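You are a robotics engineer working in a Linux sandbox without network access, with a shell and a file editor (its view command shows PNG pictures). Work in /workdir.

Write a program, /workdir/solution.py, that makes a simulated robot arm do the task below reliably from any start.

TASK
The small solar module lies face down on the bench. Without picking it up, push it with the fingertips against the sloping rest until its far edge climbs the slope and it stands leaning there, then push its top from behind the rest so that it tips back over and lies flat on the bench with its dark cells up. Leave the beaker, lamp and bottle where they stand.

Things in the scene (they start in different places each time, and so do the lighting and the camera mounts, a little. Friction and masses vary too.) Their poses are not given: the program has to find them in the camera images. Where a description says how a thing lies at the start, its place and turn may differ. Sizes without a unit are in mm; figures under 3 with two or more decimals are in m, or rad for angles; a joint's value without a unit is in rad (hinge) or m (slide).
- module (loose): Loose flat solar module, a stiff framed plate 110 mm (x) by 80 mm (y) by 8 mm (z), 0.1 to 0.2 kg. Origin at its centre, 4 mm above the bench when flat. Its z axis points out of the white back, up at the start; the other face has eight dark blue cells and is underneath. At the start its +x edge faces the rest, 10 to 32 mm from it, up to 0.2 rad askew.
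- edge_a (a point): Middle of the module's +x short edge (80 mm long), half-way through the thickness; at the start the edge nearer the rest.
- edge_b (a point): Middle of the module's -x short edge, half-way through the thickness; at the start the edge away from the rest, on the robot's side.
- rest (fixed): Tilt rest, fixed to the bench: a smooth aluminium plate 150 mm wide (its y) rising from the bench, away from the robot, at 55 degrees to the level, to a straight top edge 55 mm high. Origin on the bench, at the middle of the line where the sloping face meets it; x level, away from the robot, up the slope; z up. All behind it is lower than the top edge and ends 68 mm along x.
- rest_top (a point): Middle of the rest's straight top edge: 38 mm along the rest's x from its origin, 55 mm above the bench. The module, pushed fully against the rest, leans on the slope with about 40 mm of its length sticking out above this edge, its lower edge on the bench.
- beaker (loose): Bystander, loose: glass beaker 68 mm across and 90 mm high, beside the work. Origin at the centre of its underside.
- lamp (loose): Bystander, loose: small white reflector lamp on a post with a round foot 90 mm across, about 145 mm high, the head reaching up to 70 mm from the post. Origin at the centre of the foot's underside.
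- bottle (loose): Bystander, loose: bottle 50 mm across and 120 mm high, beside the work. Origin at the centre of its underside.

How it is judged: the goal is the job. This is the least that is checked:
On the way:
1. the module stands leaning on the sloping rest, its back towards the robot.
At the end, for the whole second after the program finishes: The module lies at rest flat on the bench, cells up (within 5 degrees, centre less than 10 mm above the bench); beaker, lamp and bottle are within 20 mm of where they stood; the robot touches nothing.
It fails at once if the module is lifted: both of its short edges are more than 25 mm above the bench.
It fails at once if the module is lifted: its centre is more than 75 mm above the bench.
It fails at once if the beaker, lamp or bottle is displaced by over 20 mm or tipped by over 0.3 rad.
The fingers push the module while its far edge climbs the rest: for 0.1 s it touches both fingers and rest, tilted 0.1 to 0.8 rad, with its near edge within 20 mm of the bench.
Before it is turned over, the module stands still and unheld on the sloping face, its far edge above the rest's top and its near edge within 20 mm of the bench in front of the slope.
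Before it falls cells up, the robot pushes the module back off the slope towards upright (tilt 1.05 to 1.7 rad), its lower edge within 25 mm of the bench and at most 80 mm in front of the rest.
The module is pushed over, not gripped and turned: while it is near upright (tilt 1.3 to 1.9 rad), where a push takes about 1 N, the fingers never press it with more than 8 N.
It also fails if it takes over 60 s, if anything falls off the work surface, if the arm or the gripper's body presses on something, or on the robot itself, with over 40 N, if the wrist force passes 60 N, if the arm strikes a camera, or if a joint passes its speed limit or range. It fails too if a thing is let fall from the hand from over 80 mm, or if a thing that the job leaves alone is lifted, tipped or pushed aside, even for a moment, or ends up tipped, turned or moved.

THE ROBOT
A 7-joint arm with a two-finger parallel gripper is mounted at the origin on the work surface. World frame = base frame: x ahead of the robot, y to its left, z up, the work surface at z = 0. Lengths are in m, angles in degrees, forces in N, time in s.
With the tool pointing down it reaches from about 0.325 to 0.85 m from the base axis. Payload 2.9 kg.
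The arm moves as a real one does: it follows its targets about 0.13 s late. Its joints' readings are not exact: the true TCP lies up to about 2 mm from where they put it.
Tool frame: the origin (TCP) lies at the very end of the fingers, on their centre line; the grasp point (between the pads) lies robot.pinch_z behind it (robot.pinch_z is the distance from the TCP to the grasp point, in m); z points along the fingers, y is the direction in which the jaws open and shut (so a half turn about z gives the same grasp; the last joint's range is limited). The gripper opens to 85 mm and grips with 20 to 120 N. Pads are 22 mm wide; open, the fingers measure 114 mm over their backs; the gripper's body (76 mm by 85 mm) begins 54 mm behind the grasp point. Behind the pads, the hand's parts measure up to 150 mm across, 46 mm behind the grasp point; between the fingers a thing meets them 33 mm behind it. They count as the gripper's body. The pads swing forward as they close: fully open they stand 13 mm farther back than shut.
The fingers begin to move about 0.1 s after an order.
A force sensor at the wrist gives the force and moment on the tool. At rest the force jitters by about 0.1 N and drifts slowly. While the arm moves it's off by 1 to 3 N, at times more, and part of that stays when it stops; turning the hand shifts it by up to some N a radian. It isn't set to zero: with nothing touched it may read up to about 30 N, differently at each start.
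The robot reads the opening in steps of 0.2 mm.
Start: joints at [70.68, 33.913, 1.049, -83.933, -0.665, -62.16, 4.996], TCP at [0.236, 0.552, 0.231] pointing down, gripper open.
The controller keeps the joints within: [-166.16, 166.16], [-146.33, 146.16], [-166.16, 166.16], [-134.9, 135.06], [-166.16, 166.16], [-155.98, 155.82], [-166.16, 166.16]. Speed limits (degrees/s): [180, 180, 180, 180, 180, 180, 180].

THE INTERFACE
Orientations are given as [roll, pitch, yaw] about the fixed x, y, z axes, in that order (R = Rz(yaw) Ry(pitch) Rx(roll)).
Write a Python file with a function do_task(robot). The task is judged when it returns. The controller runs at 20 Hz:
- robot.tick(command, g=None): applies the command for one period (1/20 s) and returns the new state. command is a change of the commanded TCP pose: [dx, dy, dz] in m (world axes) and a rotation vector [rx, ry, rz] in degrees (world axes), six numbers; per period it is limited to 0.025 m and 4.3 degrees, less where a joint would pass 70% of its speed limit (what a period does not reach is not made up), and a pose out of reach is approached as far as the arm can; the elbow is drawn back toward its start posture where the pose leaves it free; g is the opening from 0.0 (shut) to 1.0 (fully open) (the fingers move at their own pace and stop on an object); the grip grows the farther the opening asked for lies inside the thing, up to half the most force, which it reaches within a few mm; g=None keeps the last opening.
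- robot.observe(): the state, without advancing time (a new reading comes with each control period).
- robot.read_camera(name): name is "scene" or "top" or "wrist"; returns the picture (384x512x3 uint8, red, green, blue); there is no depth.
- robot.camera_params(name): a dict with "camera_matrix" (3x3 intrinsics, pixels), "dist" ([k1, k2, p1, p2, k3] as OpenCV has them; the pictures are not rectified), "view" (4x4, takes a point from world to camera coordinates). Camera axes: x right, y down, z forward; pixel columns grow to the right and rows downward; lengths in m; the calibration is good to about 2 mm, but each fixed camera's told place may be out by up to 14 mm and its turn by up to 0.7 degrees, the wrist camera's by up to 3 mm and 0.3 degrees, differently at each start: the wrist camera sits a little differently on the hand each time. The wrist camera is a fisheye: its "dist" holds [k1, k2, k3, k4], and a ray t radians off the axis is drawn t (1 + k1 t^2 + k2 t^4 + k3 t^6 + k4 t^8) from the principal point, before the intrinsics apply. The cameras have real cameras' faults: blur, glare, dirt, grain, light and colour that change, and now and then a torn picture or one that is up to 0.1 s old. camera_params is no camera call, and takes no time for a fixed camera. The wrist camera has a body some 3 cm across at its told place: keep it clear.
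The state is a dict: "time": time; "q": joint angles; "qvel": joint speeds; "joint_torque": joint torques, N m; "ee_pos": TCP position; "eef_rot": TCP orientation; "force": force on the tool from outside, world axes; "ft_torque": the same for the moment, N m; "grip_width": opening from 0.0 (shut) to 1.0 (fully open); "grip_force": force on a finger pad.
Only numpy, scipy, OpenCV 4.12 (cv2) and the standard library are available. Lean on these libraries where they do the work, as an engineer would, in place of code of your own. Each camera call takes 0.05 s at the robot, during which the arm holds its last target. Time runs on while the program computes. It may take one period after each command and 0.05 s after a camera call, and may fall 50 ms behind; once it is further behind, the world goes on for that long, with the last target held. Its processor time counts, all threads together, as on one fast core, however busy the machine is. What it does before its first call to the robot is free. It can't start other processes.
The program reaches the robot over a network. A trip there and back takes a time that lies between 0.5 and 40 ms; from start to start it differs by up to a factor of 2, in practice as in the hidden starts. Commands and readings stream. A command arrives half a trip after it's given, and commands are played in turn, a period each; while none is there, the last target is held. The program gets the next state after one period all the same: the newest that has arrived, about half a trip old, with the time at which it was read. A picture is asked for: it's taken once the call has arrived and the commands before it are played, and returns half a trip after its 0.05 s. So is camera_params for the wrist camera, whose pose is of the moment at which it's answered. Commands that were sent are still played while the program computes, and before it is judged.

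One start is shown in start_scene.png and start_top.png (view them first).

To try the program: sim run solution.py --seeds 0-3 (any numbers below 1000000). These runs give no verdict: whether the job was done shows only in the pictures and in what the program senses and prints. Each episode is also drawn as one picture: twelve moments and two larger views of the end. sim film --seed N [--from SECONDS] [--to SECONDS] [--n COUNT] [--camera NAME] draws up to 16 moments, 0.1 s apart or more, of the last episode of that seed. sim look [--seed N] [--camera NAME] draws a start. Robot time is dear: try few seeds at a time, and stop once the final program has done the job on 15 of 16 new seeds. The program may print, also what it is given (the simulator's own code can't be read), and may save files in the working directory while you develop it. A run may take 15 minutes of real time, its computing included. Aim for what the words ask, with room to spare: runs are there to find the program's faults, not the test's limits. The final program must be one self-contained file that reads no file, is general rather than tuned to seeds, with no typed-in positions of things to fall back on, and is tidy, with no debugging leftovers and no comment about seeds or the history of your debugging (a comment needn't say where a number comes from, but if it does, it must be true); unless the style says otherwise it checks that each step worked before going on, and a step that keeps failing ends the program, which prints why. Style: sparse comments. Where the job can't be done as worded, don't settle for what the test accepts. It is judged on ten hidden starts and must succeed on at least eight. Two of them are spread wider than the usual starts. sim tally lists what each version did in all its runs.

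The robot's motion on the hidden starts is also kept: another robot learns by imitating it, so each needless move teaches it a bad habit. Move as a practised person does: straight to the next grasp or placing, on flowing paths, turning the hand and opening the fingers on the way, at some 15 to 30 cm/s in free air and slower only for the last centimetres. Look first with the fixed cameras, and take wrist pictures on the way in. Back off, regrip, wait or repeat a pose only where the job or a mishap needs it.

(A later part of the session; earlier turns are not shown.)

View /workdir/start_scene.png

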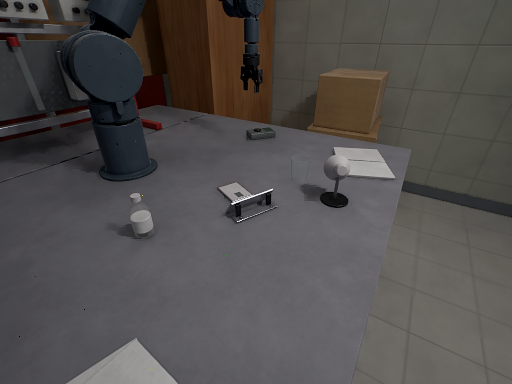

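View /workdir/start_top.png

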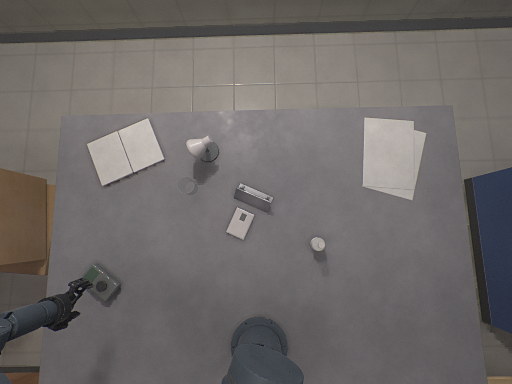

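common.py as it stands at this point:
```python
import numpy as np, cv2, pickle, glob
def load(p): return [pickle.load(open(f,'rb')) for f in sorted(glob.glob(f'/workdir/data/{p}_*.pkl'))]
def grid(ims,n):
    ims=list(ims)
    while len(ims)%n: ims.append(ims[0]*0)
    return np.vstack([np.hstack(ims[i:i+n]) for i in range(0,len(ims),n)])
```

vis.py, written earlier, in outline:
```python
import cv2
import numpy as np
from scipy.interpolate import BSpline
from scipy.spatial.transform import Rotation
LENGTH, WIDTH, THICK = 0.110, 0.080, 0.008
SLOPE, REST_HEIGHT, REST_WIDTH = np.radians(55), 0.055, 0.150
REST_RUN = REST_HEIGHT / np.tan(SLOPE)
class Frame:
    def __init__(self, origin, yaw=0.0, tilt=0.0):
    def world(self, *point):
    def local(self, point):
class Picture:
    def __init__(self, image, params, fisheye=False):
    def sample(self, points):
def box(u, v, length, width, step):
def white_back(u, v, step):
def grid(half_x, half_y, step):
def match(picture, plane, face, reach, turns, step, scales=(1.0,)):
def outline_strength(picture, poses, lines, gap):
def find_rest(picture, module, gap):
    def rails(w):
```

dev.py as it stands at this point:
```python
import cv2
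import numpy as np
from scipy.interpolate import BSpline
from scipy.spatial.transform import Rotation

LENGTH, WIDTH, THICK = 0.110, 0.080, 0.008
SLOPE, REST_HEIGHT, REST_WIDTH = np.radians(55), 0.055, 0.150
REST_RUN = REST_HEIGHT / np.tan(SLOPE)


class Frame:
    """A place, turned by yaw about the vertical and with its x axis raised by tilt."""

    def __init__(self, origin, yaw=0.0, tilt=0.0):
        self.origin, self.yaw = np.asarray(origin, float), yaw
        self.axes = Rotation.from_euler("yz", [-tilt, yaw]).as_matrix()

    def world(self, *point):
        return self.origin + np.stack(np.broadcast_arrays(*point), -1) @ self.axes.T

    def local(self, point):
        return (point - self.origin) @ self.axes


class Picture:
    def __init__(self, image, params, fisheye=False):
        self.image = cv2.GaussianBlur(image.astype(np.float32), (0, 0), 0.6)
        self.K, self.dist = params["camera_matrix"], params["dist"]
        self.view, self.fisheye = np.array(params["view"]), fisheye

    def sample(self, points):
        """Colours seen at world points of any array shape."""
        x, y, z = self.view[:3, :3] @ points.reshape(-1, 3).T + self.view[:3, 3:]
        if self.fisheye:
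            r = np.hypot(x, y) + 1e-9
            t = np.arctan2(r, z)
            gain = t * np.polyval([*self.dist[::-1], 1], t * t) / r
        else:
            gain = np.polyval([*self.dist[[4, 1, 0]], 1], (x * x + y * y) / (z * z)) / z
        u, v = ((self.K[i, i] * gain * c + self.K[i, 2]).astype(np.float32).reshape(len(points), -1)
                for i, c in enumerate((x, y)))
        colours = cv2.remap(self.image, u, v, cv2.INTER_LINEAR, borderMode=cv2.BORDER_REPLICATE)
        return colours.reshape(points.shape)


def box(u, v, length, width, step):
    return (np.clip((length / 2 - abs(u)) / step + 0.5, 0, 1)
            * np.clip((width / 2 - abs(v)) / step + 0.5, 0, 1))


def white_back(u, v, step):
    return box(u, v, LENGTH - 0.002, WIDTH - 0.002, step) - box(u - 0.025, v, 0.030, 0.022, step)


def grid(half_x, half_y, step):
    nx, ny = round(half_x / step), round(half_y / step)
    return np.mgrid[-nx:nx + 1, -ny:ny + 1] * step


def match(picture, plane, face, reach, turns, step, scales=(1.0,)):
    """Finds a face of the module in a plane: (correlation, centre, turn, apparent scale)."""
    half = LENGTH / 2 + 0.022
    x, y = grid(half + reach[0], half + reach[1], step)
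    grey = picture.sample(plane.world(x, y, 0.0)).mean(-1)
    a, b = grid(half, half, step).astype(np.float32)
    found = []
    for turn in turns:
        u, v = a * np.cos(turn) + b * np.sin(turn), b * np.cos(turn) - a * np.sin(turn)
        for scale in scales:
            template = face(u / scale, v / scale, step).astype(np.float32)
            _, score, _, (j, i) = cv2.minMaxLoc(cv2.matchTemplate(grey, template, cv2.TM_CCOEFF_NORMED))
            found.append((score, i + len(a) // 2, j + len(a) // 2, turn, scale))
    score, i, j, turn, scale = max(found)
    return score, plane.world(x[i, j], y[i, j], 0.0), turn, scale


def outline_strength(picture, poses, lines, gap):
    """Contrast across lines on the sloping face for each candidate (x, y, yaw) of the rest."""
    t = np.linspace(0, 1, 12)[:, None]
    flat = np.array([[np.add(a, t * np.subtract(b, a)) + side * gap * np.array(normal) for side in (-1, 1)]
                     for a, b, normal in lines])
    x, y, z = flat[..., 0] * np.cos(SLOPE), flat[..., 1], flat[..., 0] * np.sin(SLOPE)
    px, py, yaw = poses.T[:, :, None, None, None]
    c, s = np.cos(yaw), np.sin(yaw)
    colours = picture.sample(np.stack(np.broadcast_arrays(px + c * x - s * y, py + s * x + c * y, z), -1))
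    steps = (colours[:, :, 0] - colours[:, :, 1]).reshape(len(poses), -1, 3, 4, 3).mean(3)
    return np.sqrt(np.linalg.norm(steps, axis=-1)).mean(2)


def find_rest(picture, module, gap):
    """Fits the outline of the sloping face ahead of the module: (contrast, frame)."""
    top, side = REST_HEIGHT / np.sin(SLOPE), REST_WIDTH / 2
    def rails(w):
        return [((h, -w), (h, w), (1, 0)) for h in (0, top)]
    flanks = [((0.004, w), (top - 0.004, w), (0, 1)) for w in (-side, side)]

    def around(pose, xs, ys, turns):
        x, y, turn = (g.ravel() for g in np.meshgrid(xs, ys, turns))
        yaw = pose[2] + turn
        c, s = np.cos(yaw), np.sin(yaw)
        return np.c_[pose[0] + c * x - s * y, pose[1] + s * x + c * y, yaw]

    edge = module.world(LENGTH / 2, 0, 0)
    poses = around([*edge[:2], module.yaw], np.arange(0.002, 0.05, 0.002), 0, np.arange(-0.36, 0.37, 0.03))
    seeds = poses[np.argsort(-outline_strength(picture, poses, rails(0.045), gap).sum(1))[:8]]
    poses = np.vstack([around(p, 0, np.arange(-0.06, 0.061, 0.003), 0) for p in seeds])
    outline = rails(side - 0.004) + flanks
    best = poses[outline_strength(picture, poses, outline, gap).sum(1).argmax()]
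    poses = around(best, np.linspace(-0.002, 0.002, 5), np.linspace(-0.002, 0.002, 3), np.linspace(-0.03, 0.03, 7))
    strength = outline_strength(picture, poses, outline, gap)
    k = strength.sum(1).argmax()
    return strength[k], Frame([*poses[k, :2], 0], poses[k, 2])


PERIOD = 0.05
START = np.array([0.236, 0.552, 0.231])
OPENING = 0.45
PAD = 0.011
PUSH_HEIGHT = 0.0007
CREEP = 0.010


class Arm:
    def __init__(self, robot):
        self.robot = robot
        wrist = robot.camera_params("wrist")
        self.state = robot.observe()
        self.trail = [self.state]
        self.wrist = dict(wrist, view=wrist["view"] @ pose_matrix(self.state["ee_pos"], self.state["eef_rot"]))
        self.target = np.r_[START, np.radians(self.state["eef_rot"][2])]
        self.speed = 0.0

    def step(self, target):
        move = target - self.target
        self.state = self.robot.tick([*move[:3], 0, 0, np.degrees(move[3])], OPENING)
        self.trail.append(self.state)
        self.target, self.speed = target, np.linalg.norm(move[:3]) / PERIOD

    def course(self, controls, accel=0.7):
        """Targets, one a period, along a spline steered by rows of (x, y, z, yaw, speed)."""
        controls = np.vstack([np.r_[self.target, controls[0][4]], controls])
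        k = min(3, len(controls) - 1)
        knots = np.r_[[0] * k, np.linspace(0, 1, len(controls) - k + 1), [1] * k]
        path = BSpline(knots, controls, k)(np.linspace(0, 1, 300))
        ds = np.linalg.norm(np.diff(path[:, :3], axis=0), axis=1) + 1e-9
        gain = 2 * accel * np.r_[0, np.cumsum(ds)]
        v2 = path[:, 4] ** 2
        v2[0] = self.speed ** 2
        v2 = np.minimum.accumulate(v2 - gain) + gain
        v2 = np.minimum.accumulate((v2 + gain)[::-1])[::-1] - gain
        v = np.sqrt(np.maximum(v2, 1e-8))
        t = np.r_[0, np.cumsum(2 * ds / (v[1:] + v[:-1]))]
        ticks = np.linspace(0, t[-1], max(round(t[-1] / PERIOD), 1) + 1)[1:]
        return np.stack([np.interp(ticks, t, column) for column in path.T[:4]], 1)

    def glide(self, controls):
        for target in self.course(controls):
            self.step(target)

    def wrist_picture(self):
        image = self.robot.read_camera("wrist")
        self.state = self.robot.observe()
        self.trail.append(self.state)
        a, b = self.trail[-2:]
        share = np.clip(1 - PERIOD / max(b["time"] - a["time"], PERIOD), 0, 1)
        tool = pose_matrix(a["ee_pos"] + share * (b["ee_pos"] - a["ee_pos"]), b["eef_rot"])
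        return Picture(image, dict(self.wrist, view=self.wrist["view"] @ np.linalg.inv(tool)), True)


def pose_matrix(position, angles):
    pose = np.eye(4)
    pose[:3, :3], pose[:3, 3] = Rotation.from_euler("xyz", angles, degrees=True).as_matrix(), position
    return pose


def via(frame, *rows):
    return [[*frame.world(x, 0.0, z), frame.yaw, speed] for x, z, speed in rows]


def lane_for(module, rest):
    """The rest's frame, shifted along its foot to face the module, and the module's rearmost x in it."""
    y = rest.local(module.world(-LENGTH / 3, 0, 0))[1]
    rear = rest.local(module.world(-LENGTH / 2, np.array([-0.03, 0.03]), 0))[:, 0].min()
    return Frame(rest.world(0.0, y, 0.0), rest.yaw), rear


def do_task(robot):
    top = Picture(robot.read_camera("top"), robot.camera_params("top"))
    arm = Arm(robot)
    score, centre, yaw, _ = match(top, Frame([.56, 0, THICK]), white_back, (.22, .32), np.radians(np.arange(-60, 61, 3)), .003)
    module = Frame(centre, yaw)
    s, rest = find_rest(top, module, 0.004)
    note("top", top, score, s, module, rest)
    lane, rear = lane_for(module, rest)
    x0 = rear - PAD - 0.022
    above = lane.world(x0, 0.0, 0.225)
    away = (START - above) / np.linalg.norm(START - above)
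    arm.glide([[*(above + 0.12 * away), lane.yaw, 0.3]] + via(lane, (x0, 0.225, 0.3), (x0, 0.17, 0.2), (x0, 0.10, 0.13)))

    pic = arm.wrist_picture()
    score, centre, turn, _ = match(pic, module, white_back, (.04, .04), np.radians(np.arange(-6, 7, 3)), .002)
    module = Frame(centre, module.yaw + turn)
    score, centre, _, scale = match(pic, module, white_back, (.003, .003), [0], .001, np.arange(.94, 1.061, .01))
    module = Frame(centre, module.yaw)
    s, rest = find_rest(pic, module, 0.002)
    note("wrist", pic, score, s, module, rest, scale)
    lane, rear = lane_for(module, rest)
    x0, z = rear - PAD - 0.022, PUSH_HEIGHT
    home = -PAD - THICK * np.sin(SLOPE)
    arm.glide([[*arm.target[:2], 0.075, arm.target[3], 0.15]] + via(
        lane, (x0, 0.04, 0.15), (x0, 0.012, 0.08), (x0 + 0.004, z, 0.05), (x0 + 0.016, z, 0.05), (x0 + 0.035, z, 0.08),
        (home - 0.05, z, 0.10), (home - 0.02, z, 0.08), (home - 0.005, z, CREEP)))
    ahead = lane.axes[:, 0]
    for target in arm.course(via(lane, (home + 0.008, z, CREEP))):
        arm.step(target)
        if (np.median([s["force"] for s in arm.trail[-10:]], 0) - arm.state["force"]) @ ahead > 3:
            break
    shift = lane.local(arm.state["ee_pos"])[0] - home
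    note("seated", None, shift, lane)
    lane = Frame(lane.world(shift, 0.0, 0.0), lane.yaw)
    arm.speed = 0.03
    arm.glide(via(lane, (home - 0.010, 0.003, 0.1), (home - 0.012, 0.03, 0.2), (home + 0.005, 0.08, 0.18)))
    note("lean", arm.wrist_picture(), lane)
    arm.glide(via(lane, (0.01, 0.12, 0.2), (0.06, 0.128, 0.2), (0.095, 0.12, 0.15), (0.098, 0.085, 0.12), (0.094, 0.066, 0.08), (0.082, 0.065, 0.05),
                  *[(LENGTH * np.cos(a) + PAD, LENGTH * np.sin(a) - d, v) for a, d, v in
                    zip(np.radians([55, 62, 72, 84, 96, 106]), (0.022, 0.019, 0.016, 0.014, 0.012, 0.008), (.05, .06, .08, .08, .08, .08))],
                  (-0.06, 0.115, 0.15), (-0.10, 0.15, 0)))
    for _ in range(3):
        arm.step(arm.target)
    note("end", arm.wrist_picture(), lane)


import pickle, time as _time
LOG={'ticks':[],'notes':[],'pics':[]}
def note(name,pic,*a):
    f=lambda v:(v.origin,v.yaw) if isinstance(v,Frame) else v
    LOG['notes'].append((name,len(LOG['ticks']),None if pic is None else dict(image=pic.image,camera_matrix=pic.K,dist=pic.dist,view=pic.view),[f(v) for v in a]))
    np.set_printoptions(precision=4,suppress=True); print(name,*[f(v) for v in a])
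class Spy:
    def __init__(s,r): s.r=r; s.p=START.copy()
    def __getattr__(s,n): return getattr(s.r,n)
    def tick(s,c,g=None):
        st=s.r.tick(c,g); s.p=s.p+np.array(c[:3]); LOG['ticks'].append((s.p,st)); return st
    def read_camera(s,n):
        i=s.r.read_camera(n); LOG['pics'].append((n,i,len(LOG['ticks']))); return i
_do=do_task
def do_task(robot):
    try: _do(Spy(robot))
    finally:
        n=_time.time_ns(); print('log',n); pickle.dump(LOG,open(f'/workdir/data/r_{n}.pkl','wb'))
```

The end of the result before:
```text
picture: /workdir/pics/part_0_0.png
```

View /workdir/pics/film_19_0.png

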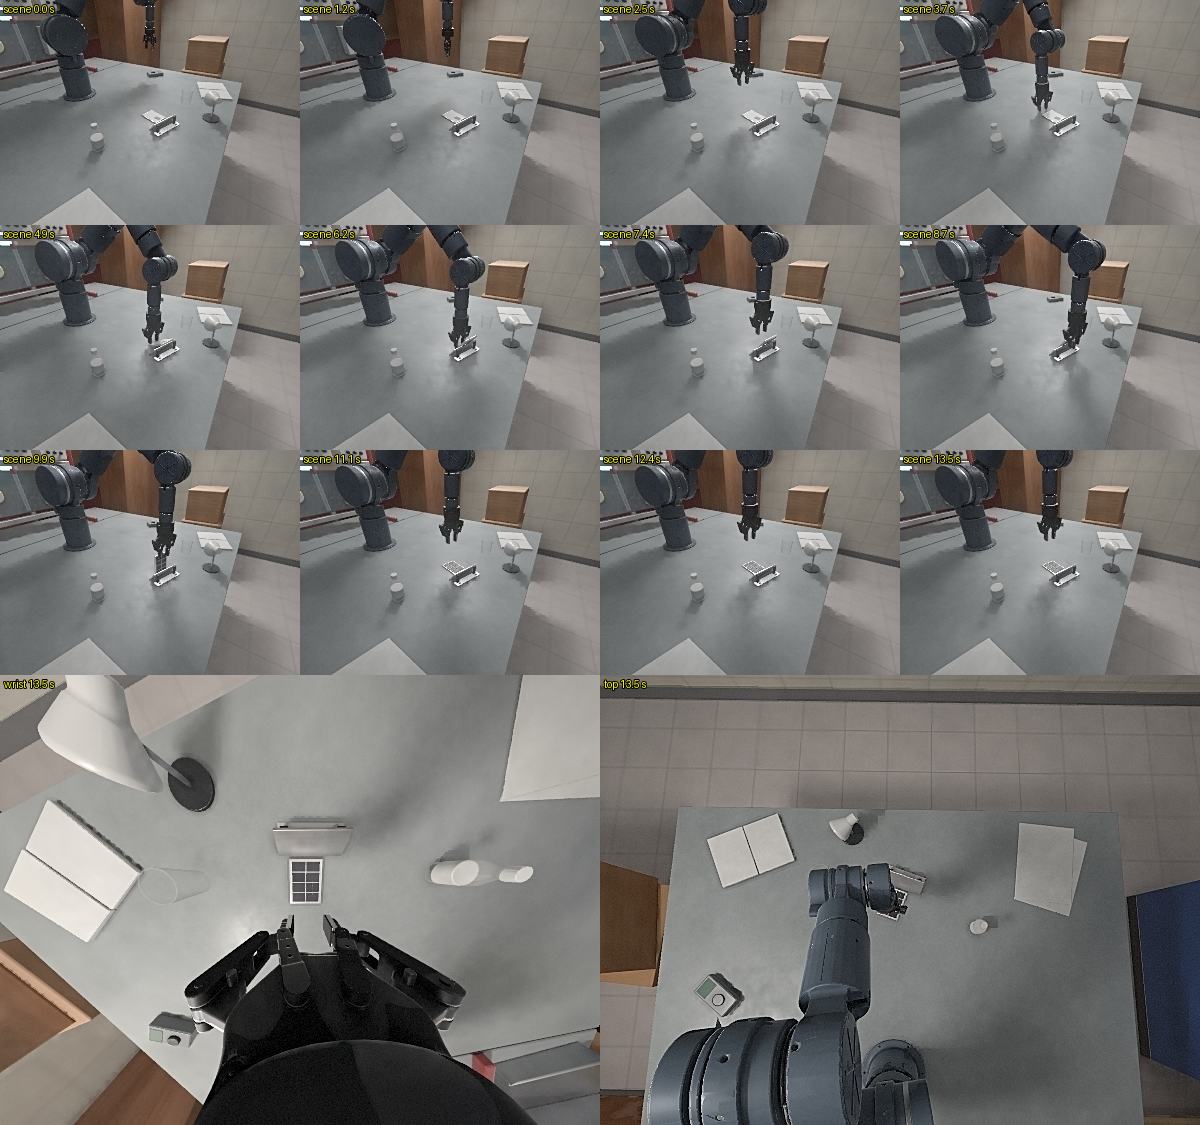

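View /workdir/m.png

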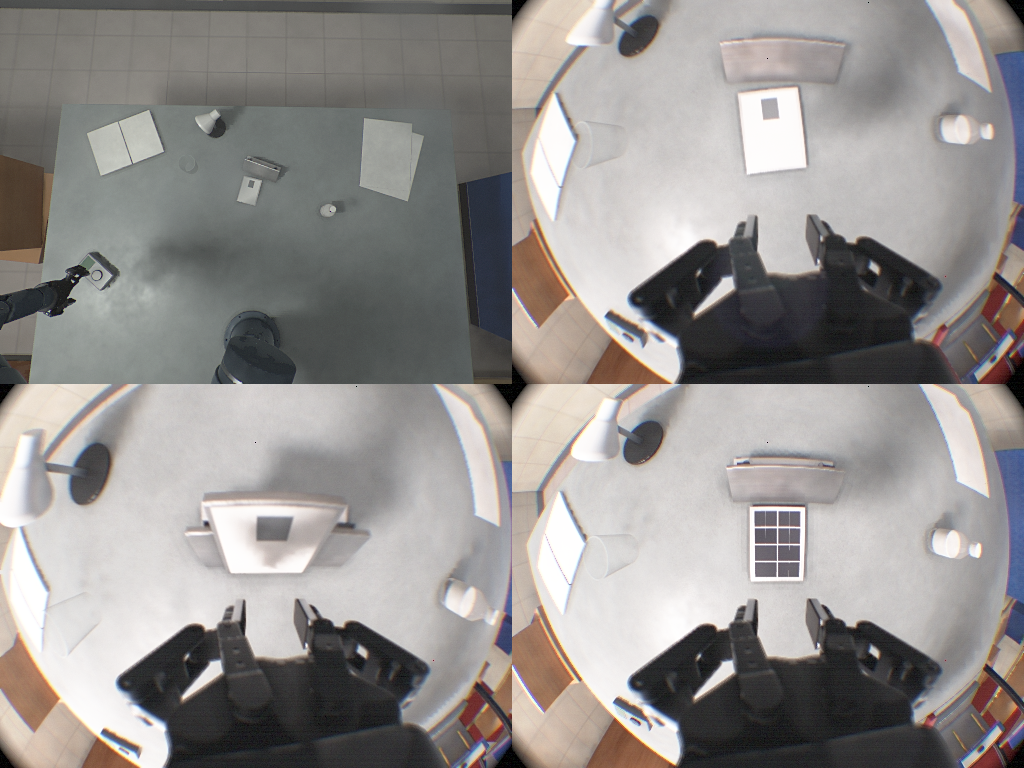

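```bash
cd /workdir; cat > t2.py <<'E'
from common import load,grid as G
from vis import *
d=load('r')[-1];o=[]
for name,k,p,a in d['notes']:
    if name not in('wrist','lean','end'):continue
    pic=Picture(p['image'],p,True);pic.image=p['image']
    if name=='wrist': F=Frame(*a[2])
    else:
        L=Frame(*a[0])
        F=Frame(Frame(L.origin,L.yaw,SLOPE).world(.055,0,THICK),L.yaw,SLOPE) if name=='lean' else Frame(L.world(-.063,0,THICK),L.yaw)
    x,y=grid(.08,.06,.00025);im=pic.sample(F.world(x,y,0.))[...,::-1].astype('u1').copy()
    im[::40,::4]=(0,0,255);im[::4,::40]=(0,0,255);o.append(im)
cv2.imwrite('m.png',G(o,3))
E
python3 t2.py
```

View /workdir/m.png

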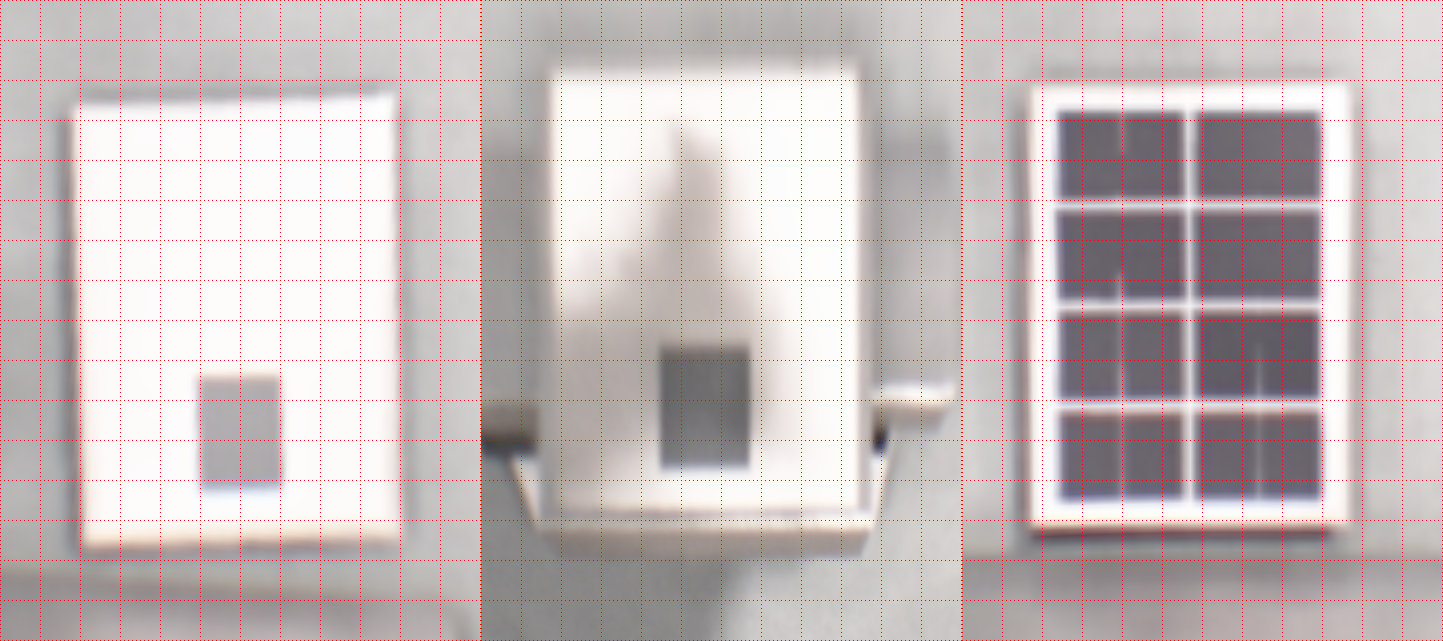

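```bash
cd /workdir; cat > solution.py <<'E'
"""Turns a solar module cells up: pushes it up a sloping rest, then tips it back over."""
import cv2
import numpy as np
from scipy.interpolate import BSpline
from scipy.spatial.transform import Rotation

LENGTH, WIDTH, THICK = 0.110, 0.080, 0.008
SLOPE, REST_HEIGHT, REST_WIDTH = np.radians(55), 0.055, 0.150

PERIOD = 0.05
START_TCP = np.array([0.236, 0.552, 0.231])  # first commanded place; the arm sags below it
OPENING = 0.45
HALF_PAD = 0.011
PUSH_HEIGHT = 0.0005  # at OPENING the fingertips stand about 2 mm short of the TCP
RUN_UP = 0.022
SEATED_X = -HALF_PAD - THICK * np.sin(SLOPE)
CREEP = 0.015
SEAT_FORCE, DRAG_FORCE, JAM_FORCE = 3.0, 4.0, 25.0
MIN_MATCH = 0.45
TRIES = 3


class StepFailed(Exception):
    pass


class Frame:
    """A place, turned by yaw about the vertical, with its x axis raised by tilt."""

    def __init__(self, origin, yaw=0.0, tilt=0.0):
        self.origin, self.yaw = np.asarray(origin, float), yaw
        self.axes = Rotation.from_euler("yz", [-tilt, yaw]).as_matrix()

    def world(self, *point):
        return self.origin + np.stack(np.broadcast_arrays(*point), -1) @ self.axes.T

    def local(self, point):
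        return (point - self.origin) @ self.axes

    def shifted(self, *offset):
        return Frame(self.world(*offset), self.yaw)


def pose_matrix(position, angles=(0, 0, 0)):
    pose = np.eye(4)
    pose[:3, :3] = Rotation.from_euler("xyz", angles, degrees=True).as_matrix()
    pose[:3, 3] = position
    return pose


class Picture:
    def __init__(self, image, params, fisheye=False):
        self.image = cv2.GaussianBlur(image.astype(np.float32), (0, 0), 0.6)
        self.K, self.dist = np.array(params["camera_matrix"]), np.array(params["dist"])
        self.view, self.fisheye = np.array(params["view"]), fisheye

    def sample(self, points):
        """Colours seen at an array of world points."""
        x, y, z = self.view[:3, :3] @ points.reshape(-1, 3).T + self.view[:3, 3:]
        if self.fisheye:
            r = np.hypot(x, y) + 1e-9
            t = np.arctan2(r, z)
            gain = t * np.polyval([*self.dist[::-1], 1], t * t) / r
        else:
            gain = np.polyval([*self.dist[[4, 1, 0]], 1], (x * x + y * y) / (z * z)) / z
        u, v = ((self.K[i, i] * gain * c + self.K[i, 2]).astype(np.float32).reshape(len(points), -1)
                for i, c in enumerate((x, y)))
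        colours = cv2.remap(self.image, u, v, cv2.INTER_LINEAR, borderMode=cv2.BORDER_REPLICATE)
        return colours.reshape(points.shape)


def box(u, v, length, width, step):
    return (np.clip((length / 2 - abs(u)) / step + 0.5, 0, 1)
            * np.clip((width / 2 - abs(v)) / step + 0.5, 0, 1))


def white_back(u, v, step):
    return box(u, v, LENGTH - 0.001, WIDTH - 0.001, step) - box(u - 0.027, v, 0.030, 0.022, step)


def cell_side(u, v, step):
    cells = box(abs(abs(u) - 0.025) - 0.0125, abs(v) - 0.017, 0.0225, 0.0315, step)
    return 0.5 * box(u, v, LENGTH, WIDTH, step) - cells


def grid(half_x, half_y, step):
    nx, ny = round(half_x / step), round(half_y / step)
    return np.mgrid[-nx:nx + 1, -ny:ny + 1] * step


def without_shading(grey, step):
    grey = grey.astype(np.float32)
    size = 2 * round(0.008 / step) + 1
    return grey - cv2.blur(grey, (size, size))


def match(picture, plane, face, reach, turns, step, scales=(1.0,)):
    """Finds a face of the module in a plane: (correlation, centre, turn, apparent scale)."""
    half = LENGTH / 2 + 0.02
    x, y = grid(half + reach[0], half + reach[1], step)
    seen = without_shading(picture.sample(plane.world(x, y, 0.0)).mean(-1), step)
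    a, b = grid(half, half, step).astype(np.float32)
    found = []
    for turn in turns:
        u, v = a * np.cos(turn) + b * np.sin(turn), b * np.cos(turn) - a * np.sin(turn)
        for scale in scales:
            template = without_shading(face(u / scale, v / scale, step), step)
            _, score, _, (j, i) = cv2.minMaxLoc(cv2.matchTemplate(seen, template, cv2.TM_CCOEFF_NORMED))
            found.append((score, i + len(a) // 2, j + len(a) // 2, turn, scale))
    score, i, j, turn, scale = max(found)
    return score, plane.world(x[i, j], y[i, j], 0.0), turn, scale


def strongest_outline(picture, poses, lines, gap, count=1):
    """The rest poses (x, y, yaw) with most contrast across lines drawn on the sloping face."""
    t = np.linspace(0, 1, 12)[:, None]
    flat = np.array([[a + t * np.subtract(b, a) + side * gap * np.array(normal) for side in (-1, 1)]
                     for a, b, normal in lines])
    x, y, z = flat[..., 0] * np.cos(SLOPE), flat[..., 1], flat[..., 0] * np.sin(SLOPE)
    px, py, yaw = poses.T[:, :, None, None, None]
    c, s = np.cos(yaw), np.sin(yaw)
    colours = picture.sample(np.stack(np.broadcast_arrays(px + c * x - s * y, py + s * x + c * y, z), -1))
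    steps = (colours[:, :, 0] - colours[:, :, 1]).reshape(len(poses), -1, 4, 3).mean(2)
    contrast = np.sqrt(np.linalg.norm(steps, axis=-1)).sum(1)
    return poses[np.argsort(-contrast)[:count]]


def poses_around(pose, xs, ys, turns):
    x, y, turn = (g.ravel() for g in np.meshgrid(xs, ys, turns))
    yaw = pose[2] + turn
    c, s = np.cos(yaw), np.sin(yaw)
    return np.c_[pose[0] + c * x - s * y, pose[1] + s * x + c * y, yaw]


def find_rest(picture, module, gap):
    """Fits the outline of the sloping face ahead of the module."""
    top, side = REST_HEIGHT / np.sin(SLOPE), REST_WIDTH / 2
    middles, rails = ([((h, -w), (h, w), (1, 0)) for h in (0, top)] for w in (0.045, side - 0.004))
    outline = rails + [((0.004, w), (top - 0.004, w), (0, 1)) for w in (-side, side)]
    edge = [*module.world(LENGTH / 2, 0, 0)[:2], module.yaw]
    poses = poses_around(edge, np.arange(0.004, 0.056, 0.002), 0, np.linspace(-0.39, 0.39, 27))
    poses = np.vstack([poses_around(pose, 0, np.linspace(-0.06, 0.06, 41), 0)
                       for pose in strongest_outline(picture, poses, middles, gap, 16)])
    best, = strongest_outline(picture, poses, outline, gap)
    nudges = np.linspace(-0.002, 0.002, 5)
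    poses = poses_around(best, nudges, nudges, np.linspace(-0.03, 0.03, 7))
    (x, y, yaw), = strongest_outline(picture, poses, outline, gap)
    return Frame([x, y, 0], yaw)


class Arm:
    """Moves the downward-pointing hand through targets (x, y, z, yaw)."""

    def __init__(self, robot):
        self.robot = robot
        self.wrist = dict(robot.camera_params("wrist"))
        self.state = robot.observe()
        self.hand_eye = self.wrist["view"] @ pose_matrix(self.state["ee_pos"], self.state["eef_rot"])
        self.target = np.r_[START_TCP, np.radians(self.state["eef_rot"][2])]
        self.speed = 0.0

    def step(self, target):
        move = target - self.target
        self.state = self.robot.tick([*move[:3], 0, 0, np.degrees(move[3])], OPENING)
        self.target, self.speed = target, np.linalg.norm(move[:3]) / PERIOD

    def course(self, controls, halt=False, accel=0.7):
        """Targets, one a period, along a spline steered by rows of (x, y, z, yaw, speed)."""
        controls = np.vstack([np.r_[self.target, controls[0][4]], controls])
        k = min(3, len(controls) - 1)
        knots = np.r_[[0] * k, np.linspace(0, 1, len(controls) - k + 1), [1] * k]
        path = BSpline(knots, controls, k)(np.linspace(0, 1, 300))
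        ds = np.linalg.norm(np.diff(path[:, :3], axis=0), axis=1) + 1e-9
        gain = 2 * accel * np.r_[0, np.cumsum(ds)]
        v2 = path[:, 4] ** 2
        v2[0] = self.speed ** 2
        if halt:
            v2[-1] = 0
        v2 = np.minimum.accumulate(v2 - gain) + gain
        v2 = np.minimum.accumulate((v2 + gain)[::-1])[::-1] - gain
        v = np.sqrt(np.maximum(v2, 1e-8))
        t = np.r_[0, np.cumsum(2 * ds / (v[1:] + v[:-1]))]
        ticks = np.linspace(0, t[-1], max(round(t[-1] / PERIOD), 1) + 1)[1:]
        return np.stack([np.interp(ticks, t, column) for column in path.T[:4]], 1)

    def glide(self, controls, halt=False):
        for target in self.course(controls, halt):
            self.step(target)

    def pictures(self):
        """Wrist pictures: the first on the move, any further ones at rest."""
        for _ in range(TRIES):
            before = self.state
            image = self.robot.read_camera("wrist")
            self.state = self.robot.observe()
            # The picture was taken about a period before the newest reading.
            share = PERIOD / max(self.state["time"] - before["time"], PERIOD)
            place = share * before["ee_pos"] + (1 - share) * self.state["ee_pos"]
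            view = self.hand_eye @ np.linalg.inv(pose_matrix(place, self.state["eef_rot"]))
            yield Picture(image, dict(self.wrist, view=view), fisheye=True)
            for _ in range(3):
                self.step(self.target)


def via(lane, *rows):
    return [[*lane.world(x, 0.0, z), lane.yaw, speed] for x, z, speed in rows]


def plan_lane(module, rest):
    """The frame at the rest's foot in line with the module, and the x at which the hand comes down."""
    lane = rest.shifted(0.0, rest.local(module.world(-LENGTH / 3, 0, 0))[1], 0.0)
    rear = lane.local(module.world(-LENGTH / 2, np.array([-0.03, 0.03]), 0))[:, 0].min()
    return lane, rear - HALF_PAD - RUN_UP


def survey(robot):
    """Finds the module and the rest anywhere within reach ahead of the robot."""
    params = robot.camera_params("top")
    for _ in range(TRIES):
        picture = Picture(robot.read_camera("top"), params)
        score, centre, yaw, _ = match(picture, Frame([0.58, 0, THICK]), white_back, (0.26, 0.36),
                                      np.radians(np.arange(-63, 64, 3)), 0.003)
        if score > MIN_MATCH:
            module = Frame(centre, yaw)
            return module, find_rest(picture, module, 0.004)
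    raise StepFailed("the top camera does not show the module")


def approach(arm, lane, start_x):
    """Crosses above the bystanders and starts down behind the module."""
    above = lane.world(start_x, 0.0, 0.225)
    back = arm.target[:3] - above
    arm.glide([[*(above + 0.12 * back / np.linalg.norm(back)), lane.yaw, 0.3]]
              + via(lane, (start_x, 0.225, 0.3), (start_x, 0.17, 0.2), (start_x, 0.11, 0.13)))


def look_closer(arm, module, rest):
    """Refines both poses from the wrist; two pictures must agree on how the module faces the rest."""
    def facing(module, rest):
        return np.array([rest.local(module.world(LENGTH / 2, 0, 0))[0], module.yaw - rest.yaw])

    earlier = [facing(module, rest)]
    for n, picture in enumerate(arm.pictures(), 1):
        _, centre, turn, _ = match(picture, module, white_back, (0.045 * n, 0.045 * n),
                                   np.linspace(-0.08, 0.08, 5) * n, 0.002)
        score, centre, _, scale = match(picture, Frame(centre, module.yaw + turn), white_back, (0.003, 0.003),
                                        [0], 0.001, np.linspace(0.93, 1.04, 12))
        if score < MIN_MATCH:
            continue
        # A stale picture was taken from higher up: the module's apparent size tells by how much.
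        eye = np.linalg.inv(picture.view)[:3, 3]
        picture.view = picture.view @ pose_matrix([0, 0, (eye[2] - THICK) * (1 - 1 / scale)])
        seen = Frame([*(eye + (centre - eye) / scale)[:2], THICK], module.yaw + turn)
        rest = find_rest(picture, seen, 0.002)
        if any((abs(facing(seen, rest) - other) < (0.008, 0.12)).all() for other in earlier):
            return seen, rest
        earlier.append(facing(seen, rest))
    raise StepFailed("the wrist camera does not show the module and the rest clearly")


def push_up(arm, lane, start_x):
    """Pushes the module up the slope; returns the lane moved to where the seat was felt."""
    foot_x = max(-LENGTH - HALF_PAD, start_x + RUN_UP + 0.008)
    low, high = PUSH_HEIGHT, PUSH_HEIGHT + 0.001
    # Rising a little as the climb begins keeps the pads from wedging the near edge onto the bench.
    controls = [[*arm.target[:2], 0.08, arm.target[3], 0.15]] + via(
        lane, (start_x, 0.04, 0.15), (start_x, 0.012, 0.09), (start_x + 0.004, low, 0.06),
        (start_x + 0.016, low, 0.06), (foot_x - 0.005, low, 0.06), (foot_x + 0.015, high, 0.07),
        (-0.07, high, 0.11), (SEATED_X - 0.02, low, 0.08), (SEATED_X - 0.004, low, 0.02))
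    forces, lift = [], 0.0

    def targets():
        yield from arm.course(controls)
        arm.target, arm.speed = arm.target, CREEP
        yield from (t - [0, 0, 0, 0] for t in arm.course(via(lane, (SEATED_X + 0.012, low + lift, CREEP))) - [0, 0, lift, 0])

    for target in targets():
        arm.step(target + [0, 0, lift, 0])
        x, _, z = lane.local(arm.state["ee_pos"])
        forces.append(arm.state["force"] @ lane.axes)
        if z > 0.02:
            unloaded = np.median(forces[-6:], 0)
            continue
        load = forces[-1] - unloaded
        if x > SEATED_X - 0.012 and np.median(forces[-10:], 0)[0] - forces[-1][0] > SEAT_FORCE:
            return lane.shifted(x - SEATED_X, 0.0, 0.0)
        if np.linalg.norm(load) > JAM_FORCE:
            break
        if load[2] > DRAG_FORCE:
            lift = min(lift + 0.0003, 0.002)
    return lane


def back_off(arm, lane):
    x = lane.local(arm.state["ee_pos"])[0]
    arm.speed = 0.03
    arm.glide(via(lane, (x - 0.008, 0.004, 0.1), (x - 0.010, 0.03, 0.2), (x + 0.005, 0.075, 0.18)))


def find_leaning(picture, lane):
    """The lane centred on the module if it leans on the slope, otherwise None."""
    centre = Frame(lane.origin, lane.yaw, SLOPE).world(LENGTH / 2, 0, THICK)
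    score, centre, _, _ = match(picture, Frame(centre, lane.yaw, SLOPE), white_back, (0.02, 0.03),
                                (-0.04, 0, 0.04), 0.002, (0.94, 1.0, 1.06))
    return lane.shifted(0.0, lane.local(centre)[1], 0.0) if score > MIN_MATCH else None


def lies_cells_up(picture, lane):
    score, *_ = match(picture, lane.shifted(-LENGTH / 2 - 0.02, 0.0, THICK), cell_side, (0.04, 0.04),
                      np.linspace(-0.4, 0.4, 17), 0.002)
    return score > MIN_MATCH


def stand_up(arm, lane, start_x):
    for attempt in range(TRIES):
        if attempt:
            arm.glide(via(lane, (-0.06, 0.125, 0.2), (start_x, 0.135, 0.2), (start_x, 0.11, 0.13)))
        seat = push_up(arm, lane, start_x)
        back_off(arm, seat)
        for picture in arm.pictures():
            if leaning := find_leaning(picture, seat):
                return leaning
    raise StepFailed("the module does not stay leaning on the rest")


def tip_over(arm, lane):
    """Reaches over the module and draws its top along the arc about its lower edge, past upright."""
    # The pads rise a little faster than the edge, so their friction cannot kick the foot out.
    arc = [(LENGTH * np.cos(tilt) + HALF_PAD, LENGTH * np.sin(tilt) - overlap, speed)
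           for tilt, overlap, speed in zip(np.radians([55, 62, 72, 84, 96, 106]),
                                           (0.019, 0.017, 0.015, 0.013, 0.011, 0.008),
                                           (0.06, 0.07, 0.09, 0.09, 0.09, 0.10))]
    for _ in range(TRIES):
        arm.glide(via(lane, (0.005, 0.112, 0.2), (0.055, 0.122, 0.2), (0.092, 0.116, 0.16), (0.097, 0.09, 0.12),
                      (0.094, 0.073, 0.08), (0.083, 0.071, 0.06), *arc, (-0.055, 0.112, 0.16), (-0.09, 0.135, 0.18)),
                  halt=True)
        for _ in range(3):
            arm.step(arm.target)
        for picture in arm.pictures():
            if lies_cells_up(picture, lane):
                return
        lane = find_leaning(picture, lane)
        if lane is None:
            raise StepFailed("the module neither lies cells up nor leans on the rest")
    raise StepFailed("the module keeps falling back onto the rest")


def do_task(robot):
    try:
        module, rest = survey(robot)
        arm = Arm(robot)
        approach(arm, *plan_lane(module, rest))
        module, rest = look_closer(arm, module, rest)
        lane = stand_up(arm, *plan_lane(module, rest))
        tip_over(arm, lane)
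        print("Done: the module lies cells up.")
    except StepFailed as reason:
        print(f"Stopped: {reason}.")
E
python3 - <<'E'
s=open('/workdir/solution.py').read()
a=s.index("    forces, lift = [], 0.0"); b=s.index("        arm.step(target + [0, 0, lift, 0])")
s=s[:a]+'''    stroke = arm.course(controls)
    creep = stroke[-1] + np.arange(0, 0.016, CREEP * PERIOD)[1:, None] * [*lane.axes[:, 0], 0]
    forces, lift = [], 0.0
    for target in np.vstack([stroke, creep]):
'''+s[b:]
open('/workdir/solution.py','w').write(s)
E
cat > wrap.py <<'E'


import pickle, time as _time
LOG={'ticks':[],'calls':[]}
np.set_printoptions(precision=4,suppress=True)
_m=match
def match(pic,plane,face,*a):
    r=_m(pic,plane,face,*a)
    LOG['calls'].append(dict(k=len(LOG['ticks']),pic=dict(image=pic.image,camera_matrix=pic.K,dist=pic.dist,view=pic.view),fish=pic.fisheye,origin=plane.origin,yaw=plane.yaw,axes=plane.axes,face=face.__name__,args=a,res=r))
    LOG.setdefault('txt',[]).append(f"{face.__name__[0]} {r[0]:.2f} {np.round(plane.local(r[1])[:2]*1e3)} t{r[2]:.2f} s{r[3]:.2f}")
    return r
_f=find_rest
def find_rest(pic,m,g):
    r=_f(pic,m,g); LOG['txt'].append(f"rest {np.round(r.local(m.world(.055,0,0))[:2]*1e3)} skew {m.yaw-r.yaw:.2f} yaw {r.yaw:.2f}"); return r
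_p=push_up
def push_up(arm,lane,x):
    k=len(LOG['ticks']); r=_p(arm,lane,x); LOG['lane']=(lane.origin,lane.yaw,k,len(LOG['ticks']))
    T=LOG['ticks'][k:]; F=np.array([s['force'] for p,s in T]); F=(F-np.median(F[:8],0))@lane.axes
    z=np.array([s['ee_pos'][2] for p,s in T]); z=z[np.argmax(z<.003):]
    LOG['txt'].append(f"seat {'none' if r is lane else round(lane.local(r.origin)[0]*1e3,1)} Fx {F[:-4,0].min():.1f} Fz {F[:-4,2].max():.1f} z {z.min()*1e3:.1f}..{z[4:].max()*1e3:.1f}"); return r
class Spy:
    def __init__(s,r): s.r=r; s.p=START_TCP.copy()
    def __getattr__(s,n): return getattr(s.r,n)
    def tick(s,c,g=None):
        st=s.r.tick(c,g); s.p=s.p+np.array(c[:3]); LOG['ticks'].append((s.p,st)); return st
_do=do_task
def do_task(robot):
    try: _do(Spy(robot))
    finally:
        n=_time.time_ns(); print(' | '.join(LOG['txt'])); print('log',n); pickle.dump(LOG,open(f'/workdir/data/s_{n}.pkl','wb'))
E
cat > t3.py <<'E'
from common import load
from solution import *
for d in load('p0'):
    pic=Picture(d['top'][0],d['top_p']);a=(Frame([0.58, 0, THICK]), white_back, (0.26, 0.36),np.radians(np.arange(-63, 64, 3)), 0.003)
    s,c,y,_=match(pic,*a)
    V=pic.view@np.r_[c,1];u=(pic.K@V[:3]/V[2]).astype(int)
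    pic.image[u[1]-19:u[1]+19,u[0]-19:u[0]+19]=pic.image[u[1]+25,u[0]]
    print(round(s,2),c,round(match(pic,*a)[0],2))
E
python3 t3.py; cat solution.py wrap.py > dev.py; sim run dev.py --seeds 1-4
```

```text
0.78 [0.586 0.021 0.008] 0.36
0.78 [ 0.595 -0.087  0.008] 0.38
0.79 [0.496 0.018 0.008] 0.37
0.67 [0.541 0.123 0.008] 0.4
0.81 [0.526 0.042 0.008] 0.51
0.78 [0.484 0.117 0.008] 0.32
0.81 [0.532 0.027 0.008] 0.4
0.82 [ 0.484 -0.03   0.008] 0.36
0.8 [0.544 0.117 0.008] 0.38
0.73 [ 0.61  -0.033  0.008] 0.27
0.81 [ 0.49  -0.018  0.008] 0.42
0.79 [ 0.598 -0.018  0.008] 0.35
0.68 [0.484 0.003 0.008] 0.46
0.82 [0.604 0.12  0.008] 0.35
0.71 [0.529 0.021 0.008] 0.41
0.82 [0.502 0.108 0.008] 0.33
seed 1: ran (11.62 s)
  peaks (forces smoothed over 0.04 s; joint_speed as a share of its limit): {'wrist_N': 10.51, 'joint_speed': 0.23}
  printed:
    Done: the module lies cells up.
    w 0.81 [-54.  42.] t-0.10 s1.00 | rest [-26.  -5.] skew -0.03 yaw -0.07 | w 0.82 [  6. -10.] t0.00 s1.00 | w 0.86 [-0. -1.] t0.00 s0.99 | rest [-25.  -4.] skew 0.01 yaw -0.11 | seat 3.7 Fx -5.1 Fz 1.9 z -0.1..1.7 | w 0.49 [-2.  2.] t0.00 s1.00 | c 0.85 [ 8. -2.] t0.05 s1.00
    log 1799214854364523821
seed 2: ran (12.02 s)
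  peaks (forces smoothed over 0.04 s; joint_speed as a share of its limit): {'wrist_N': 12.12, 'joint_speed': 0.23}
  printed:
    Done: the module lies cells up.
    w 0.78 [ 15. -87.] t-0.16 s1.00 | rest [-17.  -1.] skew -0.19 yaw 0.03 | w 0.74 [-14.  -4.] t0.00 s1.00 | w 0.76 [1. 1.] t0.00 s0.97 | rest [-20.  -2.] skew -0.20 yaw 0.04 | seat 2.9 Fx -5.4 Fz 1.5 z -0.6..1.6 | w 0.72 [-6.  2.] t0.00 s0.94 | c 0.84 [8. 0.] t0.00 s1.00
    log 1799214854687448089
seed 3: ran (17.42 s)
  peaks (forces smoothed over 0.04 s; joint_speed as a share of its limit): {'wrist_N': 10.48, 'joint_speed': 0.25}
  printed:
    Done: the module lies cells up.
    w 0.79 [-84.  18.] t-0.37 s1.00 | rest [-29. -10.] skew -0.16 yaw -0.21 | w 0.82 [-6.  8.] t0.04 s1.00 | w 0.81 [0. 0.] t0.00 s0.99 | rest [-30.  -9.] skew -0.13 yaw -0.20 | seat 1.7 Fx -8.6 Fz 4.6 z 0.3..1.9 | w 0.43 [-4.  2.] t0.00 s1.00 | w 0.41 [-4.  2.] t0.00 s1.00 | w 0.41 [-4.  2.] t0.00 s1.00 | seat 0.2 Fx -1.4 Fz 1.3 z 0.4..2.3 | w 0.46 [2. 4.] t0.00 s0.94 | c 0.90 [12.  0.] t0.00 s1.00
    log 1799214859840910191
seed 4: ran (11.37 s)
  peaks (forces smoothed over 0.04 s; joint_speed as a share of its limit): {'wrist_N': 11.43, 'joint_speed': 0.21}
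  printed:
    Done: the module lies cells up.
    w 0.67 [-39. 123.] t-0.31 s1.00 | rest [-20. -13.] skew -0.11 yaw -0.20 | w 0.74 [6. 2.] t0.00 s1.00 | w 0.87 [0. 0.] t0.00 s0.97 | rest [-20. -12.] skew -0.13 yaw -0.18 | seat -0.5 Fx -9.9 Fz 4.9 z -0.5..1.9 | w 0.45 [0. 4.] t0.00 s1.00 | w 0.48 [2. 2.] t0.04 s0.94 | c 0.80 [12.  0.] t0.00 s1.00
    log 1799214855155128454
seed 1 drawn, picture: /workdir/pics/film_23_1.png
seed 2 drawn, picture: /workdir/pics/film_23_2.png
seed 3 drawn, picture: /workdir/pics/film_23_3.png
seed 4 drawn, picture: /workdir/pics/film_23_4.png
4 run
```

```bash
cd /workdir; cat > t4.py <<'E'
from common import load,grid as G
from solution import *
def P(c):
    p=Picture(c['pic']['image'],c['pic'],c['fish']);p.image=c['pic']['image'];return p
def Fr(c):
    F=Frame(c['origin'],c['yaw']);F.axes=c['axes'];return F
if __name__=='__main__':
  o=[];o2=[]
  for d in load('s'):
    c=[c for c in d['calls'] if c['axes'][2,0]>.5][0]
    x,y=grid(.09,.09,.0004);im=P(c).sample(Fr(c).world(x,y,0.))[...,::-1].astype('u1').copy()
    o.append(im);o2.append(c['pic']['image'][:300,30:481,::-1].astype('u1'))
  cv2.imwrite('m.png',np.vstack([G(o,4),G(o2,4)]))
E
python3 t4.py
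```

View /workdir/m.png

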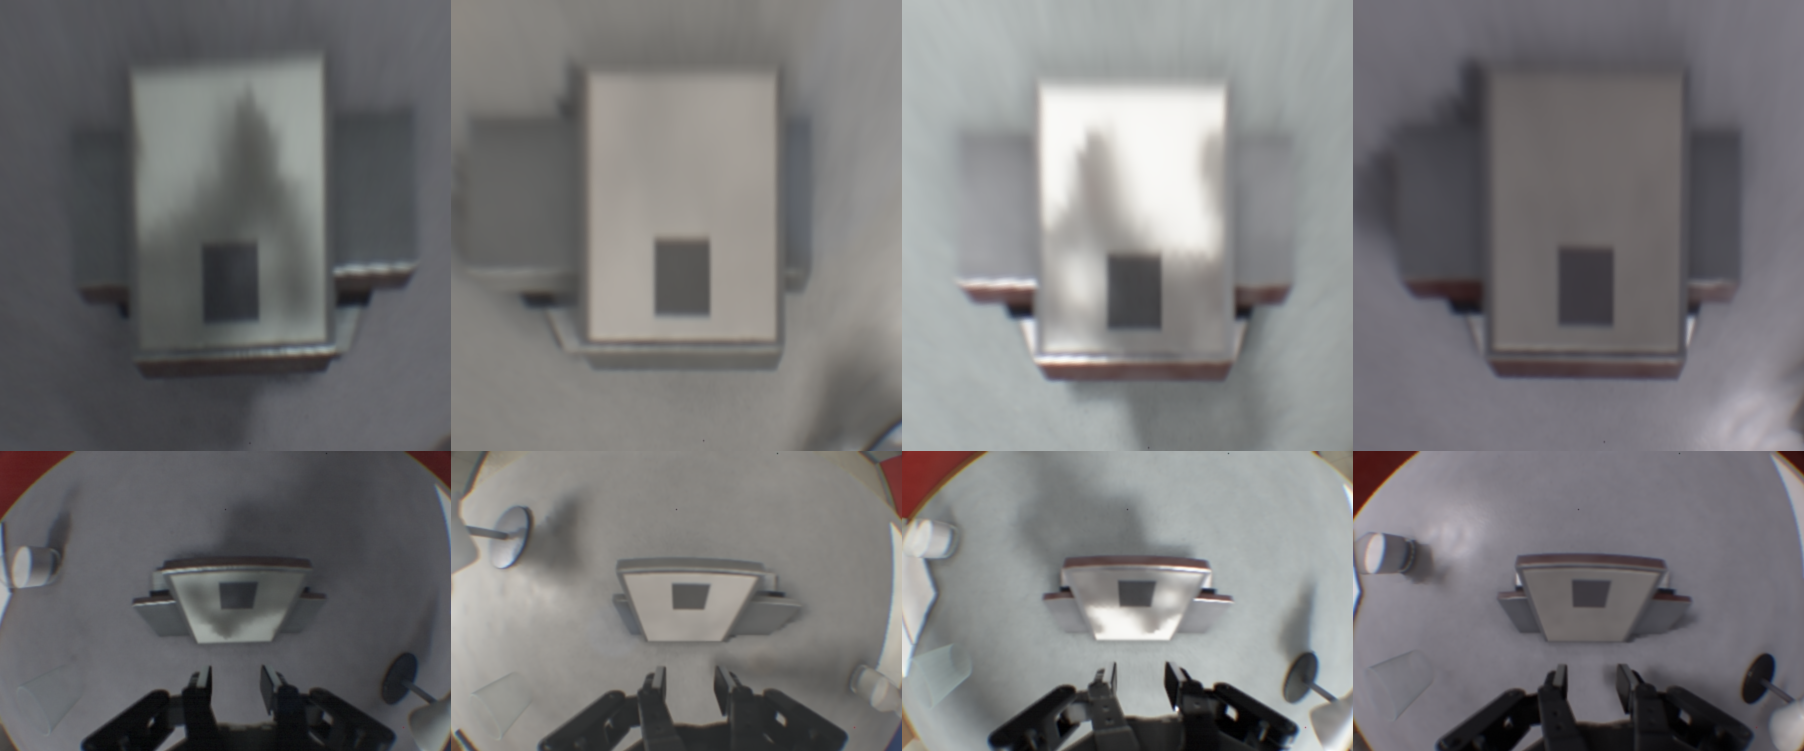

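```bash
cd /workdir; python3 - <<'E'
s=open('solution.py').read()
a=s.index("def without_shading"); b=s.index("def strongest_outline")
s=s[:a]+'''def edges(grey, step, grain):
    """Gradients, each scaled by the strongest one nearby, so that light and shadow matter little."""
    slope = np.dstack([cv2.Sobel(grey, cv2.CV_32F, dx, 1 - dx, scale=1 / 8) for dx in (0, 1)])
    size = 2 * round(0.004 / step) + 1
    peak = cv2.dilate(np.linalg.norm(slope, axis=-1), np.ones((size, size)))
    return slope / (peak[..., None] + np.float32(grain))


def match(picture, plane, face, reach, turns, step, scales=(1.0,)):
    """Finds a face of the module in a plane: (agreement, centre, turn, apparent scale)."""
    half = LENGTH / 2 + 0.014
    x, y = grid(half + reach[0], half + reach[1], step)
    seen = edges(picture.sample(plane.world(x, y, 0.0)).mean(-1), step, 500 * step)
    a, b = grid(half, half, step)
    found = []
    for turn in turns:
        u, v = a * np.cos(turn) + b * np.sin(turn), b * np.cos(turn) - a * np.sin(turn)
        for scale in scales:
            template = edges(face(u / scale, v / scale, step).astype(np.float32), step, 0.02)
            template /= np.square(template).sum()
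            _, score, _, (j, i) = cv2.minMaxLoc(cv2.matchTemplate(seen, template, cv2.TM_CCORR))
            found.append((score, i + len(a) // 2, j + len(a) // 2, turn, scale))
    score, i, j, turn, scale = max(found)
    return score, plane.world(x[i, j], y[i, j], 0.0), turn, scale


'''+s[b:]
open('solution.py','w').write(s)
E
python3 t3.py; cat > t5.py <<'E'
from t4 import *
import solution as S,time
np.set_printoptions(precision=1,suppress=True)
for d in load('s'):
    out=[]
    for c in d['calls']:
        t=time.time();r=match(P(c),Fr(c),getattr(S,c['face']),*c['args']);t=time.time()-t
        out.append(f"{c['face'][0]} {r[0]:.2f} {(r[1]-c['res'][1])[:2]*1e3} {r[2]-c['res'][2]:.2f} {r[3]-c['res'][3]:.2f} {t*1e3:.0f}ms")
    print(' | '.join(out))
    le=[c for c in d['calls'] if c['axes'][2,0]>.5][0];ce=d['calls'][-1];w=d['calls'][1]
    print('   neg',[round(match(P(p),Fr(c),getattr(S,c['face']),*c['args'])[0],2) for p,c in((w,le),(ce,le),(w,ce),(le,ce),(ce,w))])
E
python3 t5.py
```

```text
0.96 [0.586 0.021 0.008] 0.29
0.93 [ 0.595 -0.087  0.008] 0.44
0.97 [0.496 0.018 0.008] 0.47
0.86 [0.541 0.123 0.008] 0.39
0.92 [0.526 0.042 0.008] 0.42
0.9 [0.484 0.117 0.008] 0.34
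0.96 [0.532 0.027 0.008] 0.46
1.0 [ 0.484 -0.03   0.008] 0.39
0.94 [0.544 0.117 0.008] 0.46
0.98 [ 0.61  -0.033  0.008] 0.45
0.92 [ 0.49  -0.018  0.008] 0.4
0.93 [ 0.598 -0.018  0.008] 0.46
0.82 [0.484 0.003 0.008] 0.34
0.97 [0.604 0.12  0.008] 0.41
0.9 [0.529 0.021 0.008] 0.44
1.02 [0.502 0.108 0.008] 0.48
w 0.92 [0. 0.] 0.00 0.00 278ms | w 0.91 [0. 0.] -0.04 0.00 12ms | w 1.02 [0. 0.] 0.00 0.00 34ms | w 0.71 [-2.3  0.3] 0.00 0.00 15ms | c 0.92 [0. 0.] 0.00 0.00 30ms
   neg [0.19, 0.34, 0.21, 0.18, 0.68]
w 0.93 [0. 0.] 0.00 0.00 288ms | w 0.86 [0. 0.] 0.04 0.00 12ms | w 0.91 [-0.2 -1. ] 0.00 0.02 33ms | w 0.85 [0. 0.] 0.00 0.00 18ms | c 0.86 [0. 0.] 0.00 0.00 39ms
   neg [0.2, 0.28, 0.19, 0.16, 0.26]
w 0.86 [0. 0.] 0.00 0.00 307ms | w 0.80 [0. 0.] 0.00 0.00 12ms | w 0.96 [0. 0.] 0.00 0.00 46ms | w 0.64 [0. 0.] 0.00 0.00 21ms | w 0.70 [-3.4  0.6] 0.00 0.00 21ms | c 0.84 [0. 0.] 0.00 0.00 38ms
   neg [0.31, 0.34, 0.16, 0.12, 0.58]
w 0.97 [0. 0.] 0.00 0.00 364ms | w 0.93 [0. 0.] 0.00 0.00 16ms | w 0.96 [-0.9  0.3] 0.00 0.00 45ms | w 0.71 [0. 0.] 0.00 0.00 20ms | w 0.74 [-1.1  0.2] 0.00 0.00 21ms | w 0.72 [-1.1  0.2] 0.00 0.00 20ms | w 0.72 [0. 0.] 0.04 0.00 20ms | c 0.93 [0. 0.] 0.00 0.00 40ms
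   neg [0.22, 0.29, 0.23, 0.19, 0.31]
```

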